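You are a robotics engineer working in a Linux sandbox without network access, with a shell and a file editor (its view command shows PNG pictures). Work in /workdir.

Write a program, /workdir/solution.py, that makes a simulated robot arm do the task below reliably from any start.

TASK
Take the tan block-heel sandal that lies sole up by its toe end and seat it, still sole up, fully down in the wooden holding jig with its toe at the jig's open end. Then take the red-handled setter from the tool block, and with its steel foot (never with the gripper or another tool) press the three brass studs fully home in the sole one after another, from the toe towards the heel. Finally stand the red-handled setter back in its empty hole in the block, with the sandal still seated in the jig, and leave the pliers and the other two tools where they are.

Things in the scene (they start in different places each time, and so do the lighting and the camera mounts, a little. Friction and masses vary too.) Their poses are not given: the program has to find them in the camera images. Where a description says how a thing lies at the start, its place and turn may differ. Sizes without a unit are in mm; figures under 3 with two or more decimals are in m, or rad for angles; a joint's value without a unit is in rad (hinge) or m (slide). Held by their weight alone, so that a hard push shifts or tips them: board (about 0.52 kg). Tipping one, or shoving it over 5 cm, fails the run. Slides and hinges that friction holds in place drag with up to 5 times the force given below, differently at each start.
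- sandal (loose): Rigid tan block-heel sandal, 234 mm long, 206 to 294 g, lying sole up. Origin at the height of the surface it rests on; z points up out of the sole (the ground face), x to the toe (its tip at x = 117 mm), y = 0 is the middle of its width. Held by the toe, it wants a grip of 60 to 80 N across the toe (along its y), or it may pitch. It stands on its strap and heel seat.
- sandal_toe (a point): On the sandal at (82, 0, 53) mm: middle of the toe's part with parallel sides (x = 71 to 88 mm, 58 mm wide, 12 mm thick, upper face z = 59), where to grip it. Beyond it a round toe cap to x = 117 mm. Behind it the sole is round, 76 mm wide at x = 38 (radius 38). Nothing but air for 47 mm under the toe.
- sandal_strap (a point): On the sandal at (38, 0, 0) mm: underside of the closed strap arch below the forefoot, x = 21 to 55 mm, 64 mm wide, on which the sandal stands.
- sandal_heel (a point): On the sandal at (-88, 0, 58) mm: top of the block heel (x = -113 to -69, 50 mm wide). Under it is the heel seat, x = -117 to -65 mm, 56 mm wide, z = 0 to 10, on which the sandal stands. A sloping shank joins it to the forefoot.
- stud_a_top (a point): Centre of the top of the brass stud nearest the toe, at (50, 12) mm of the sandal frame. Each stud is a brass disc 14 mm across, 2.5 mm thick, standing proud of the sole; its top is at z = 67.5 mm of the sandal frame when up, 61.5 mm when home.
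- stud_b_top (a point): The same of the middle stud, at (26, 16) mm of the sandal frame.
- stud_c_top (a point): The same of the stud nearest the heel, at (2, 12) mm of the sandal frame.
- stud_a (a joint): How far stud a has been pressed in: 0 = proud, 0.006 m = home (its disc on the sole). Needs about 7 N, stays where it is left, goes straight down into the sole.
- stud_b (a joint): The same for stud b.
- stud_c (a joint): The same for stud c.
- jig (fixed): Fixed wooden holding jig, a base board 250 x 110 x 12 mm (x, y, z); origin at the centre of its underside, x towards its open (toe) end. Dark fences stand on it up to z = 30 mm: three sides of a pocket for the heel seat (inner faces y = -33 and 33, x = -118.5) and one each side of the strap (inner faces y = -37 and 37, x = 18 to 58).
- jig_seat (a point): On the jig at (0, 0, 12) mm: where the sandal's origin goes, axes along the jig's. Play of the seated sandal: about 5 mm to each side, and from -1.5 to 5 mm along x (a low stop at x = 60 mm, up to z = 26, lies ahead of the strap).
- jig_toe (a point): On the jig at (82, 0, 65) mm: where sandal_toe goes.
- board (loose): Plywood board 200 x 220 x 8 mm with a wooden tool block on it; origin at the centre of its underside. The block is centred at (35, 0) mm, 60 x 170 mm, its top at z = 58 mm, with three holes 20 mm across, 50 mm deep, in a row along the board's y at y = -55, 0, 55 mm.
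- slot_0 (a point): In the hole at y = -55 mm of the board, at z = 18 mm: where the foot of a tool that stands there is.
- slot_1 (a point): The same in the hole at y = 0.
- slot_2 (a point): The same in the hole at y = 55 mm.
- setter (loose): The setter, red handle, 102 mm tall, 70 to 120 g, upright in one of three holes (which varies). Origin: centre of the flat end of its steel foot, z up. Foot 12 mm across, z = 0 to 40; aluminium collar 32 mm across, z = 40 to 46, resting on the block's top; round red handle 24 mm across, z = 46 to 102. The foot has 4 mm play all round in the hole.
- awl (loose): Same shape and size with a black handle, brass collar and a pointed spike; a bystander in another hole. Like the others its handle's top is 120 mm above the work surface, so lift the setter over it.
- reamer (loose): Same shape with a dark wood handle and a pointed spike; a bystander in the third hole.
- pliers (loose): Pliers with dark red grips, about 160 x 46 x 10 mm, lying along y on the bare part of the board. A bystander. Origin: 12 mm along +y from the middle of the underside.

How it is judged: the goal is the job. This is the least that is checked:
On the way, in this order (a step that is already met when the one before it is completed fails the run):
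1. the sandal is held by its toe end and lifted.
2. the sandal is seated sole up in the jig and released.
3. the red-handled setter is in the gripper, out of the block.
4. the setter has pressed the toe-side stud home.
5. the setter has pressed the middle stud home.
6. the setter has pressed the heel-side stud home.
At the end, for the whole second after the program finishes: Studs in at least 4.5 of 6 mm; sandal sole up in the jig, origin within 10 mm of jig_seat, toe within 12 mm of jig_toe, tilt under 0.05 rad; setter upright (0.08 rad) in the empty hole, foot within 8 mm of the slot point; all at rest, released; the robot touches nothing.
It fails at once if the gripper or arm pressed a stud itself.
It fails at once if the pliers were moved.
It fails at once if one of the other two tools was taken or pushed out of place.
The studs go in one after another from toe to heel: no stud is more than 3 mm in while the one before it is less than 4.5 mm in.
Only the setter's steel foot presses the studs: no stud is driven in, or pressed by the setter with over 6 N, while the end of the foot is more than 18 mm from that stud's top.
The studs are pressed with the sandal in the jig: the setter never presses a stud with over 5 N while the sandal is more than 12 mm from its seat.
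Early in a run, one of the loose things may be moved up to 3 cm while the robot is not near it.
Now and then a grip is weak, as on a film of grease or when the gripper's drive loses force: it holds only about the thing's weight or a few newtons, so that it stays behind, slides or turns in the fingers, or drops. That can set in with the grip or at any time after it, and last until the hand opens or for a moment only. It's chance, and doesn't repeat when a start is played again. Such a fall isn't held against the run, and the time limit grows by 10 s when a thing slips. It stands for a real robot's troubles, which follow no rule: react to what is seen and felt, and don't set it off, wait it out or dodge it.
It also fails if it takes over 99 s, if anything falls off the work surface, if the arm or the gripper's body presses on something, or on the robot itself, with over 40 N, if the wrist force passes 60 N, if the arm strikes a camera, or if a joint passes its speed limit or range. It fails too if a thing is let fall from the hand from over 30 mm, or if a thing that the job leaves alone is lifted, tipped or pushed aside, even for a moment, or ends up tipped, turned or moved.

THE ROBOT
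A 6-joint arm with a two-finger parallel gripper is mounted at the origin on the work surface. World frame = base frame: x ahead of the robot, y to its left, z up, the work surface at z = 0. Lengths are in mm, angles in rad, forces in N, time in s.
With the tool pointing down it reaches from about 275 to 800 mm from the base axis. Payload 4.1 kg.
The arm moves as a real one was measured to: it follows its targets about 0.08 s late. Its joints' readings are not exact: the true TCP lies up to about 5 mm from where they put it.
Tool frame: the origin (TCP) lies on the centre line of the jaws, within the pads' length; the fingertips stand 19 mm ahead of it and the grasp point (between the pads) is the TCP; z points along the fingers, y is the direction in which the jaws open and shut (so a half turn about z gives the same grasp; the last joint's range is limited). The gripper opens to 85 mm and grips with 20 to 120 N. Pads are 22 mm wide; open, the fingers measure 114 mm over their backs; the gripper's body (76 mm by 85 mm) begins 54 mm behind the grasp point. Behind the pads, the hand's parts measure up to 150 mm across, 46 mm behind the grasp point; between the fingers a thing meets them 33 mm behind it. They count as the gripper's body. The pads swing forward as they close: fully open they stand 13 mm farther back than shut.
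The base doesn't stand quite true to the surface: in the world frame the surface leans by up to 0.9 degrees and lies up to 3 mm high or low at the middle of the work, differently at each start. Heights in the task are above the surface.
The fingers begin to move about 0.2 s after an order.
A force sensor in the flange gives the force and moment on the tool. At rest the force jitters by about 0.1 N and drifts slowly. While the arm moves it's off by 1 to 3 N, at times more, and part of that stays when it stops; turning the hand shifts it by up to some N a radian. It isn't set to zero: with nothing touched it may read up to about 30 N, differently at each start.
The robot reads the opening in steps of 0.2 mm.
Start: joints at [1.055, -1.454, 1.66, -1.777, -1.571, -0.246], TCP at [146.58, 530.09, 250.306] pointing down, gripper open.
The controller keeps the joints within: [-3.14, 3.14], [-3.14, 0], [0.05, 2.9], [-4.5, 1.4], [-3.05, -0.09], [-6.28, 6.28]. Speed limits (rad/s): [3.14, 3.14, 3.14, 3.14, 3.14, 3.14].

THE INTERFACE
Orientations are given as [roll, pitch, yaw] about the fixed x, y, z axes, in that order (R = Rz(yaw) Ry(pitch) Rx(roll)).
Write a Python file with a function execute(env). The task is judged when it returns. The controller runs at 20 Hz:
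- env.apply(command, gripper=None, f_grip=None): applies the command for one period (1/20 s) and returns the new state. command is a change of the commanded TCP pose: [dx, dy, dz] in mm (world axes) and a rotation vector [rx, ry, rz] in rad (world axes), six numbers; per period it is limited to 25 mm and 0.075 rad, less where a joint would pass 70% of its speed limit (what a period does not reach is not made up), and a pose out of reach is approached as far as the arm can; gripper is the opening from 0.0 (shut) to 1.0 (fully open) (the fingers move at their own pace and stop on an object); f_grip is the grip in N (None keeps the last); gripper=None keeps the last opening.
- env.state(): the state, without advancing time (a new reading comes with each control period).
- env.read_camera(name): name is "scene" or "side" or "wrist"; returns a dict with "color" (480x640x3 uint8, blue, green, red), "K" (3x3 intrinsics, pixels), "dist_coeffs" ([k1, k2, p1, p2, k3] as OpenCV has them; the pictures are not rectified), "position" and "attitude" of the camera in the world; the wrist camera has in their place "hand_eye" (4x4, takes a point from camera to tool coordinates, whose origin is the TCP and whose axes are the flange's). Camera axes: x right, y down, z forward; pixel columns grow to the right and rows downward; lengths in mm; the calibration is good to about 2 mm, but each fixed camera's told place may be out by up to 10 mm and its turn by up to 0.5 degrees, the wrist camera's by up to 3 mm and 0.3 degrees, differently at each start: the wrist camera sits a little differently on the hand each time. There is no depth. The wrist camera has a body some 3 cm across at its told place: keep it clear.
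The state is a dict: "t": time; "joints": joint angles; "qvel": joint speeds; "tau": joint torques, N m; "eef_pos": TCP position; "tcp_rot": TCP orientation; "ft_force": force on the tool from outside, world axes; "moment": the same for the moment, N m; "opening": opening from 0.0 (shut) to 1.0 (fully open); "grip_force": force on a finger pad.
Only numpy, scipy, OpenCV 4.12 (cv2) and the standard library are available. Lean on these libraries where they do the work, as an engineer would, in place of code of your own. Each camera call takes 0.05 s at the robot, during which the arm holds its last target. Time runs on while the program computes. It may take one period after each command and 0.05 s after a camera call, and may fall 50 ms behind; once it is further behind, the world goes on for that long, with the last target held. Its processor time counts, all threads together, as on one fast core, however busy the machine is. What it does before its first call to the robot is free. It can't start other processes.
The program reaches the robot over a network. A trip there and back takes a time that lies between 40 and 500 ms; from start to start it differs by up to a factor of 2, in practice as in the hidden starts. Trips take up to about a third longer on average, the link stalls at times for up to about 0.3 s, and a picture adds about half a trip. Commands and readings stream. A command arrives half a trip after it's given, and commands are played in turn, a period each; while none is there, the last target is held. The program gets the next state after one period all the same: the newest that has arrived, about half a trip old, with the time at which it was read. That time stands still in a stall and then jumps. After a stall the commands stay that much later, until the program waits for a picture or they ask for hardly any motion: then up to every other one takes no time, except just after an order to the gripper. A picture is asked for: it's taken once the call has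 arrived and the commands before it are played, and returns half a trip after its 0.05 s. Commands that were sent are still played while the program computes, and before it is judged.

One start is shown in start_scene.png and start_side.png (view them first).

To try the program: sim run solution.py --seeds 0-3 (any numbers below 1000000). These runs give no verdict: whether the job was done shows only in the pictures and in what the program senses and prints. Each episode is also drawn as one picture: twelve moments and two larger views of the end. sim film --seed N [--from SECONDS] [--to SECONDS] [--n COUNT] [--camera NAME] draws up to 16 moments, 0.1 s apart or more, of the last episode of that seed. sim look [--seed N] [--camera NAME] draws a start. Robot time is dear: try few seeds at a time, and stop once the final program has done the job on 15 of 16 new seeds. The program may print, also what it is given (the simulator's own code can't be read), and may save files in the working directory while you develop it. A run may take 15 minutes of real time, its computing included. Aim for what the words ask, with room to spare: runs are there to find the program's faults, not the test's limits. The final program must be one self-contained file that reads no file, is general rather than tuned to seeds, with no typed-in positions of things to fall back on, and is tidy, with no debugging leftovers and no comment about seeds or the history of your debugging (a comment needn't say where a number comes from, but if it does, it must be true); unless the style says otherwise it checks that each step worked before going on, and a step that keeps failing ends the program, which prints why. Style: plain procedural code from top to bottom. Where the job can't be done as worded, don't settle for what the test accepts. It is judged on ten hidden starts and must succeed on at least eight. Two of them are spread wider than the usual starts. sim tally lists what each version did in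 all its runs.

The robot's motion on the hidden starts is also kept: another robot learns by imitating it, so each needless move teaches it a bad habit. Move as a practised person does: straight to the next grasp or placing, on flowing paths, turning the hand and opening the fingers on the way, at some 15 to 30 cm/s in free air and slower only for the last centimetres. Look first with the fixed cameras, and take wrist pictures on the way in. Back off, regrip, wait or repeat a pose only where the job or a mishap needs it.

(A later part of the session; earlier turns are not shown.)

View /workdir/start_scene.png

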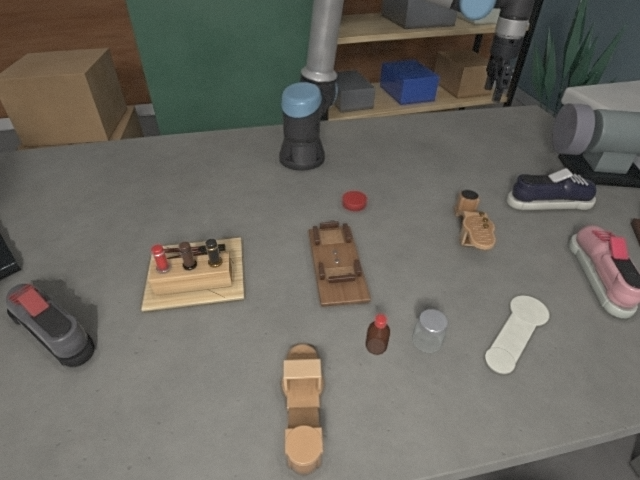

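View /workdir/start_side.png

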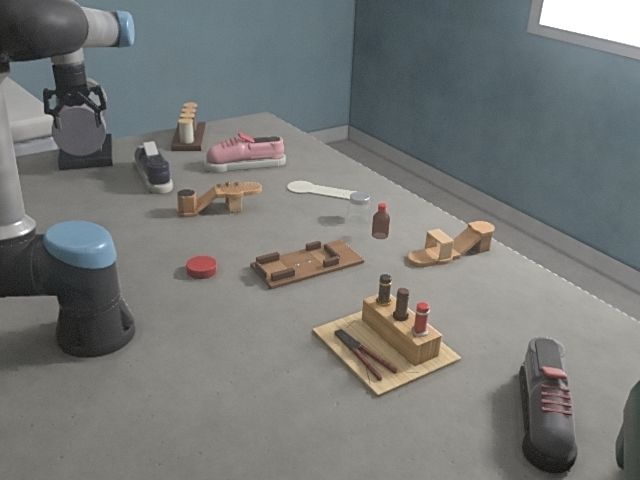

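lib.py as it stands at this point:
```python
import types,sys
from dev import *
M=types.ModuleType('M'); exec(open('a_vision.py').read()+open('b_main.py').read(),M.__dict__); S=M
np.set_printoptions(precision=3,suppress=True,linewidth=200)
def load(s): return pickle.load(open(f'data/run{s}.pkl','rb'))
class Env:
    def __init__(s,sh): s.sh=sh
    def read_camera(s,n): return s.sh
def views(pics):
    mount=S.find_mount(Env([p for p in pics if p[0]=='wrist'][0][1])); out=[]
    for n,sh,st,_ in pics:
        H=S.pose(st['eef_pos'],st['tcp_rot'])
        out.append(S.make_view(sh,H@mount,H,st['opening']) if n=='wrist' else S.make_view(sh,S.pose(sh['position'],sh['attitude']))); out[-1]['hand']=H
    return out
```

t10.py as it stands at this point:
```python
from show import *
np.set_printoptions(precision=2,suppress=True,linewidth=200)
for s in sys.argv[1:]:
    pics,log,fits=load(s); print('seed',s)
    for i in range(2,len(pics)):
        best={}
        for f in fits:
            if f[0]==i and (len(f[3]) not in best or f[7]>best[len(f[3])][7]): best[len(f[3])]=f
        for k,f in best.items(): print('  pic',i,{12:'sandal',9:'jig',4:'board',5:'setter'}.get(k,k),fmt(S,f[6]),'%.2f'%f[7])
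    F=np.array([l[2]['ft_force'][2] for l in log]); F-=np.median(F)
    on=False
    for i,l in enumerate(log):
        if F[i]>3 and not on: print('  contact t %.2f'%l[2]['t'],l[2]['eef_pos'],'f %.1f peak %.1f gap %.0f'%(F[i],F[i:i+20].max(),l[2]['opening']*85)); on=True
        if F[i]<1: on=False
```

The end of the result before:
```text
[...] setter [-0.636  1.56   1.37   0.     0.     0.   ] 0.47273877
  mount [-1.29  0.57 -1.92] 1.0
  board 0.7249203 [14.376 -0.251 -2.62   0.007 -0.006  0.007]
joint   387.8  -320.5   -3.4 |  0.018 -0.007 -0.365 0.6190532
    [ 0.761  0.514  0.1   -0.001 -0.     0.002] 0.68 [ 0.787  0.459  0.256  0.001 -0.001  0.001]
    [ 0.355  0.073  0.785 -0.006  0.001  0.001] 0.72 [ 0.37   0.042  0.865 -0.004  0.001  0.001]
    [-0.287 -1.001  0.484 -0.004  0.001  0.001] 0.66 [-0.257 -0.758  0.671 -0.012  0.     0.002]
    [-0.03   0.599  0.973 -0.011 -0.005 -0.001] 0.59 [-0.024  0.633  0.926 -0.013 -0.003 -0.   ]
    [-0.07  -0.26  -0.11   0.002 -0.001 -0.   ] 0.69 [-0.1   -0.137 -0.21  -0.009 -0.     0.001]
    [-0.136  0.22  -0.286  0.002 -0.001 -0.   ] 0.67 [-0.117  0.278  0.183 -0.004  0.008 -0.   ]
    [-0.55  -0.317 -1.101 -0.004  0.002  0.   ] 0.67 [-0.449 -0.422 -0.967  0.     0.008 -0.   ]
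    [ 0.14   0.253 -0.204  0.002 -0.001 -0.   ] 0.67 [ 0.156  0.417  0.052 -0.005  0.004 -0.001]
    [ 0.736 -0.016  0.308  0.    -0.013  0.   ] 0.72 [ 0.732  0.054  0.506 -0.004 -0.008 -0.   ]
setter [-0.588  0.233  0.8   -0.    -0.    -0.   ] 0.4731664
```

```bash
cd /workdir; cat > t17.py <<'E'
from lib import *
ims=[]
for s in (0,1,2,3):
    pics,log,fits=load(s); V=views(pics)
    for i,(p,v) in enumerate(zip(pics,V)):
        if abs(p[2]['opening']*85-22)<2 and p[0]=='wrist':
            N=v['hand']@S.DOWN; m=S.about(S.SETTER,S.HANDLE); o=[]
            for sp in ((3,.5,3,.005,.05,.001),(.3,.5,6,.005,.05,.001),(3,.5,.1,.005,.001,.001)):
                T,q=S.fit([v],m,N,sp,reaches=(10,6,4,3,3)); o.append('%s %.2f'%(S.twist(S.between(N,T))[[0,2,4]],q))
            print(s,i,*o,sep=' | ')
            ims.append(overlay(S,v,[(m,T)],sc=4)[1000:1850,1030:1500])
sheet(ims,4,'v.png')
    
for s in (0,1,2,3):
    pics,log,fits=load(s); V=views(pics)
    for i in range(3,len(pics)):
        fs=[f for f in fits if f[0]==i and len(f[3]) in(12,9)]
        if fs:
            f=max(fs,key=lambda f:f[7]); m={12:S.SANDAL,9:S.JIG}[len(f[3])]
            T,q=S.fit([V[i]],m,f[6],(30,30,5,.012,.012,.1),f[5]); print(s,i,len(m),fmt(S,T),'%.2f'%q)
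            if len(m)==12 and i>4:
                T,q=S.fit([V[i]],S.JIG,f[5][0][1],(30,30,5,.012,.012,.1),[(S.SANDAL,T),f[5][1]]); print(s,i,9,fmt(S,T),'%.2f'%q)
E
python3 t17.py; python3 t10.py 0 1 2 3 | grep -E "seed|contact"
```

View /workdir/v.png

```text
  mount [-2.8   2.33 -2.22] 0.9666427
0 | 7 | [-2.855 -4.53   0.002] 0.59 | [-0.001  0.851  0.013] 0.48 | [-0.295  0.     0.   ] 0.40
0 | 8 | [-2.991 -4.716  0.004] 0.65 | [-0.004  0.948  0.016] 0.55 | [-0.309 -0.     0.   ] 0.43
  mount [-2.27 -0.6  -1.93] 1.0
1 | 7 | [-3.36  -4.065  0.001] 0.69 | [-0.014  2.596  0.022] 0.66 | [-1.244 -0.001  0.   ] 0.57
1 | 8 | [-3.374 -4.04   0.006] 0.72 | [-0.014  2.648  0.019] 0.69 | [-1.346 -0.001  0.   ] 0.51
  mount [-3.32  1.85 -1.25] 1.0
2 | 7 | [-3.535 -3.693 -0.025] 0.63 | [-0.011  3.303  0.008] 0.57 | [-1.78   0.002 -0.   ] 0.49
2 | 8 | [-3.337 -3.547 -0.029] 0.61 | [-0.004  3.337  0.014] 0.55 | [-1.707  0.003 -0.   ] 0.49
  mount [-0.95  1.52 -2.68] 1.0
3 | 7 | [-2.924 -3.644 -0.03 ] 0.56 | [-0.007  2.841  0.019] 0.53 | [-1.342  0.001  0.   ] 0.42
3 | 8 | [-3.909 -4.388  0.007] 0.56 | [-0.028  3.166  0.027] 0.57 | [-1.495  0.     0.   ] 0.35
  mount [-2.8   2.33 -2.22] 0.9666427
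0 3 12   549.0   183.3    3.3 |  0.012 -0.003 -0.846 0.80
0 4 9   500.0   -64.1    1.2 |  0.001 -0.001 -0.170 0.82
0 7 12   501.9   -63.1   11.0 | -0.012  0.003 -0.181 0.73
0 7 9   500.6   -62.6   -1.0 | -0.001  0.005 -0.174 0.61
  mount [-2.27 -0.6  -1.93] 1.0
1 3 12   489.6   427.2   -2.0 |  0.003 -0.005  0.153 0.85
1 4 9   607.7   -81.7   -3.9 |  0.000  0.000 -0.449 0.99
1 7 12   612.1   -79.3    8.0 |  0.009 -0.009 -0.472 0.79
1 7 9   609.5   -80.5   -3.4 | -0.000  0.004 -0.450 0.60
  mount [-3.32  1.85 -1.25] 1.0
2 3 12   427.2   398.1    3.8 |  0.014 -0.001  0.011 0.79
2 4 9   404.4   139.9   -1.1 |  0.001 -0.001  0.041 0.98
2 7 12   406.1   144.5    8.8 |  0.012 -0.004  0.025 0.72
2 7 9   404.9   142.0   -1.3 |  0.003  0.001  0.039 0.68
  mount [-0.95  1.52 -2.68] 1.0
3 3 12   518.4   224.6   -1.5 |  0.013 -0.018 -0.093 0.75
3 4 9   452.1    32.9   -4.3 |  0.001 -0.000 -0.400 1.00
3 7 12   456.0    35.9    4.3 |  0.009 -0.015 -0.409 0.63
3 7 9   454.7    34.4   -6.5 |  0.002 -0.003 -0.400 0.57
seed 0
  contact t 5.44 [603.6  120.84  55.69] f 4.3 peak 6.3 gap 56
  contact t 8.72 [583.34 -78.34  66.11] f 4.5 peak 4.9 gap 56
  contact t 13.71 [ 396.43 -437.41   97.21] f 3.5 peak 3.5 gap 22
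  contact t 17.67 [555.34 -56.98 161.36] f 9.2 peak 24.8 gap 22
  contact t 19.26 [532.51 -48.83 161.32] f 11.4 peak 26.0 gap 22
  contact t 20.82 [508.12 -48.54 161.23] f 11.5 peak 25.2 gap 22
  contact t 28.19 [ 397.25 -434.9    97.23] f 7.0 peak 21.4 gap 22
seed 1
  contact t 4.64 [571.62 439.68  50.69] f 14.2 peak 14.2 gap 57
  contact t 9.11 [ 684.1  -118.48   62.03] f 7.0 peak 10.2 gap 56
  contact t 13.60 [ 549.28 -415.09   97.02] f 4.1 peak 4.1 gap 22
  contact t 17.20 [661.45 -92.57 156.57] f 10.3 peak 26.5 gap 22
  contact t 18.80 [641.68 -78.06 156.88] f 4.0 peak 28.0 gap 22
  contact t 20.40 [618.65 -70.77 156.8 ] f 6.7 peak 23.7 gap 22
  contact t 26.16 [ 549.91 -415.04   97.  ] f 10.2 peak 17.2 gap 22
seed 2
  contact t 4.33 [510.48 398.14  56.32] f 7.9 peak 7.9 gap 56
  contact t 7.56 [488.93 143.27  64.92] f 7.8 peak 13.0 gap 56
  contact t 12.03 [ 531.07 -166.05   94.59] f 3.8 peak 4.2 gap 22
  contact t 15.43 [455.93 155.13 158.46] f 12.3 peak 26.1 gap 22
  contact t 16.98 [431.92 158.6  158.38] f 11.4 peak 26.3 gap 22
  contact t 18.58 [407.9  154.04 158.23] f 11.5 peak 23.8 gap 22
  contact t 24.38 [ 529.44 -166.26   94.52] f 11.1 peak 19.5 gap 22
seed 3
  contact t 5.00 [600.18 216.22  51.94] f 15.1 peak 15.1 gap 57
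  contact t 8.23 [530.16  -0.06  61.81] f 7.3 peak 13.8 gap 56
  contact t 12.62 [ 500.98 -255.31   93.83] f 7.9 peak 7.9 gap 22
  contact t 15.82 [503.64  25.51 156.08] f 11.2 peak 25.8 gap 22
  contact t 17.32 [483.2   38.67 155.98] f 8.1 peak 26.1 gap 22
  contact t 18.88 [459.56  44.5  155.6 ] f 5.5 peak 26.8 gap 22
  contact t 25.40 [ 499.84 -259.15   94.  ] f 4.7 peak 4.7 gap 22
```

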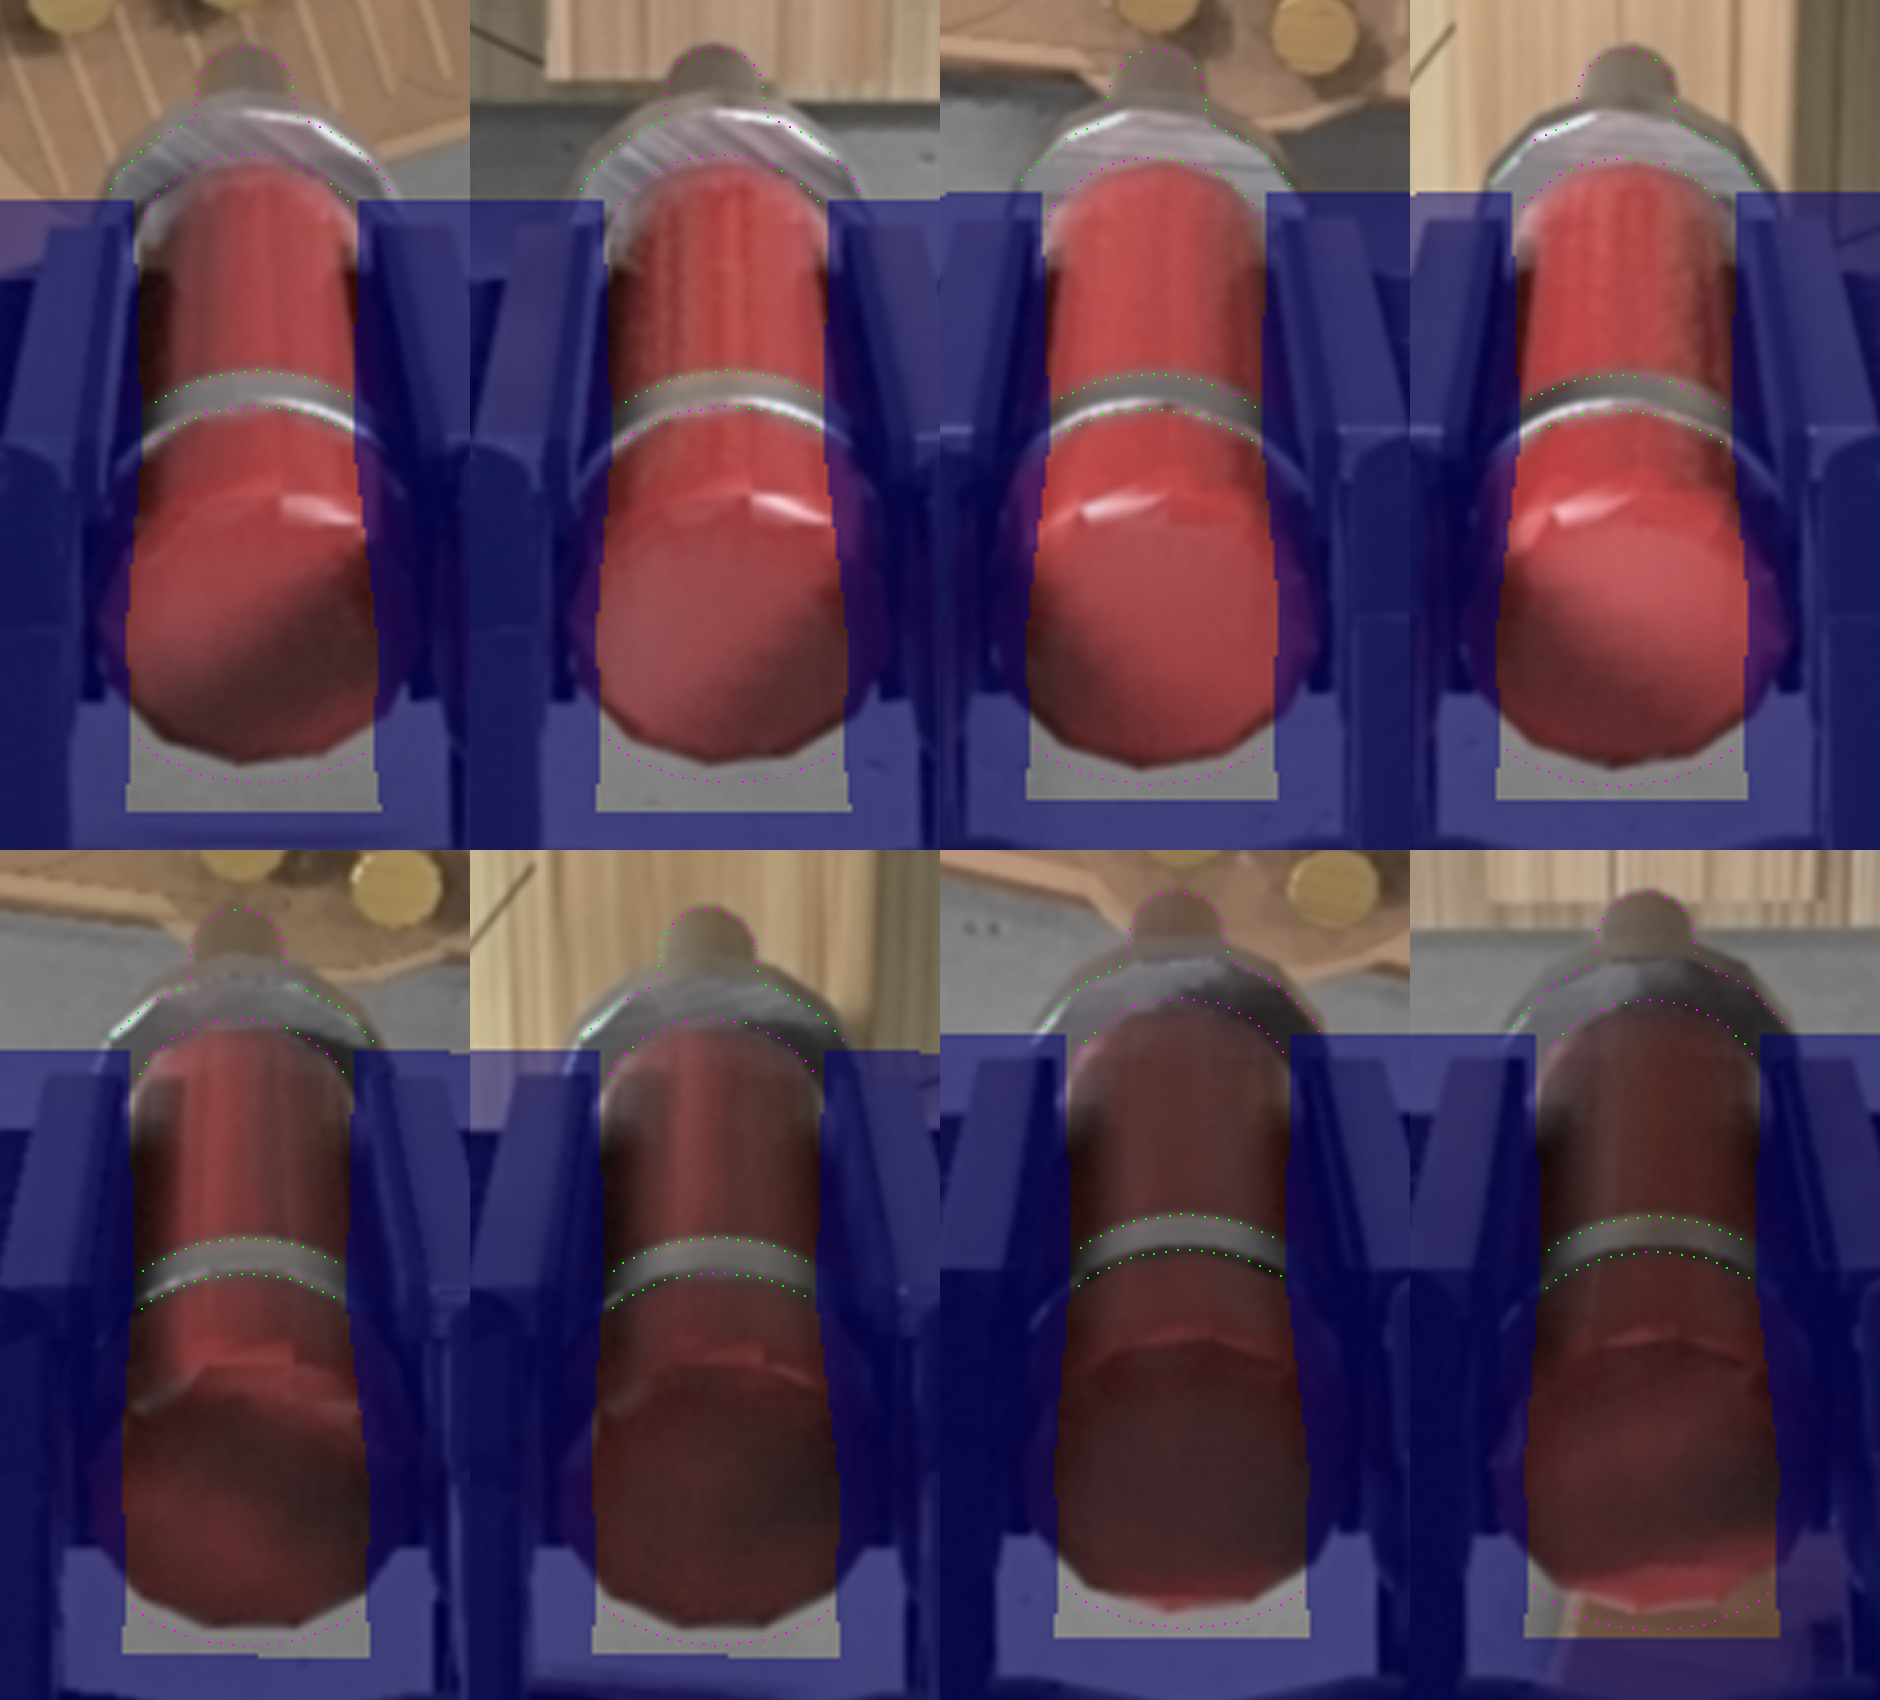

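```bash
cd /workdir; cat > t18.py <<'E'
from lib import *
D=[]
for s in (0,1,2,3):
    pics,log,fits=load(s); V=views(pics); D.append((pics,fits,V))
for r,rt,rr,z0 in ((11.7,10,12.2,87),(11.2,9.5,11.7,87),(11.2,10,12.2,87),(11.4,9.8,12.2,86),(11.4,9.8,12.2,88),(11.0,10,11.6,88),(11.4,9,12,87)):
    m=S.about(S.SETTER[:2]+[(S.disc(0,0,r,46,z0),S.RED),(S.disc(0,0,rr,z0,z0+4),S.GREY),(np.r_[S.disc(0,0,r,z0+4,100),S.disc(0,0,rt,101,102)],S.RED)],S.HANDLE); o=[]
    for pics,fits,V in D:
        for i in (7,8):
            N=V[i]['hand']@S.DOWN; T,q=S.fit([V[i]],m,N,(1.5,.5,5,.005,.05,.001),reaches=(10,6,4,3,3)); o.append([*S.twist(S.between(N,T))[[0,2,4]],q])
    print(r,rt,rr,z0,np.mean(o,0),np.std(o,0))
ims=[]
for pics,fits,V in D:
    f=max([f for f in fits if f[0]==7 and len(f[3])==12],key=lambda f:f[7])
    T,q=S.fit([V[7]],S.SANDAL,f[6],(30,30,5,.012,.012,.1),f[5]); J,q=S.fit([V[7]],S.JIG,f[5][0][1],(30,30,5,.012,.012,.1),[(S.SANDAL,T),f[5][1]])
    c=S.project(V[7],T[:3,3]+[0,0,30]).astype(int); x=np.clip(c[0]-190,0,260); y=np.clip(c[1]-110,0,260)
    ims.append(overlay(S,V[7],[(S.SANDAL,T),(S.JIG,J)],sc=3)[y*3:y*3+660,x*3:x*3+1140])
sheet(ims,2,'v.png')
E
python3 t18.py
```

View /workdir/v.png

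```text
  mount [-2.8   2.33 -2.22] 0.9666427
  mount [-2.27 -0.6  -1.93] 1.0
  mount [-3.32  1.85 -1.25] 1.0
  mount [-0.95  1.52 -2.68] 1.0
11.7 10 12.2 87 [-1.563 -0.687  0.006  0.674] [0.323 0.412 0.011 0.062]
11.2 9.5 11.7 87 [-0.022  1.68   0.022  0.749] [0.404 0.394 0.003 0.084]
11.2 10 12.2 87 [-1.129 -0.008  0.013  0.756] [0.321 0.412 0.002 0.08 ]
11.4 9.8 12.2 86 [-2.022 -0.961 -0.005  0.707] [0.268 0.392 0.011 0.079]
11.4 9.8 12.2 88 [-0.107  1.345  0.026  0.767] [0.39  0.472 0.004 0.076]
11.0 10 11.6 88 [0.77  2.208 0.033 0.781] [0.408 0.418 0.003 0.089]
11.4 9 12 87 [-0.745  0.627  0.014  0.722] [0.364 0.426 0.006 0.084]
```

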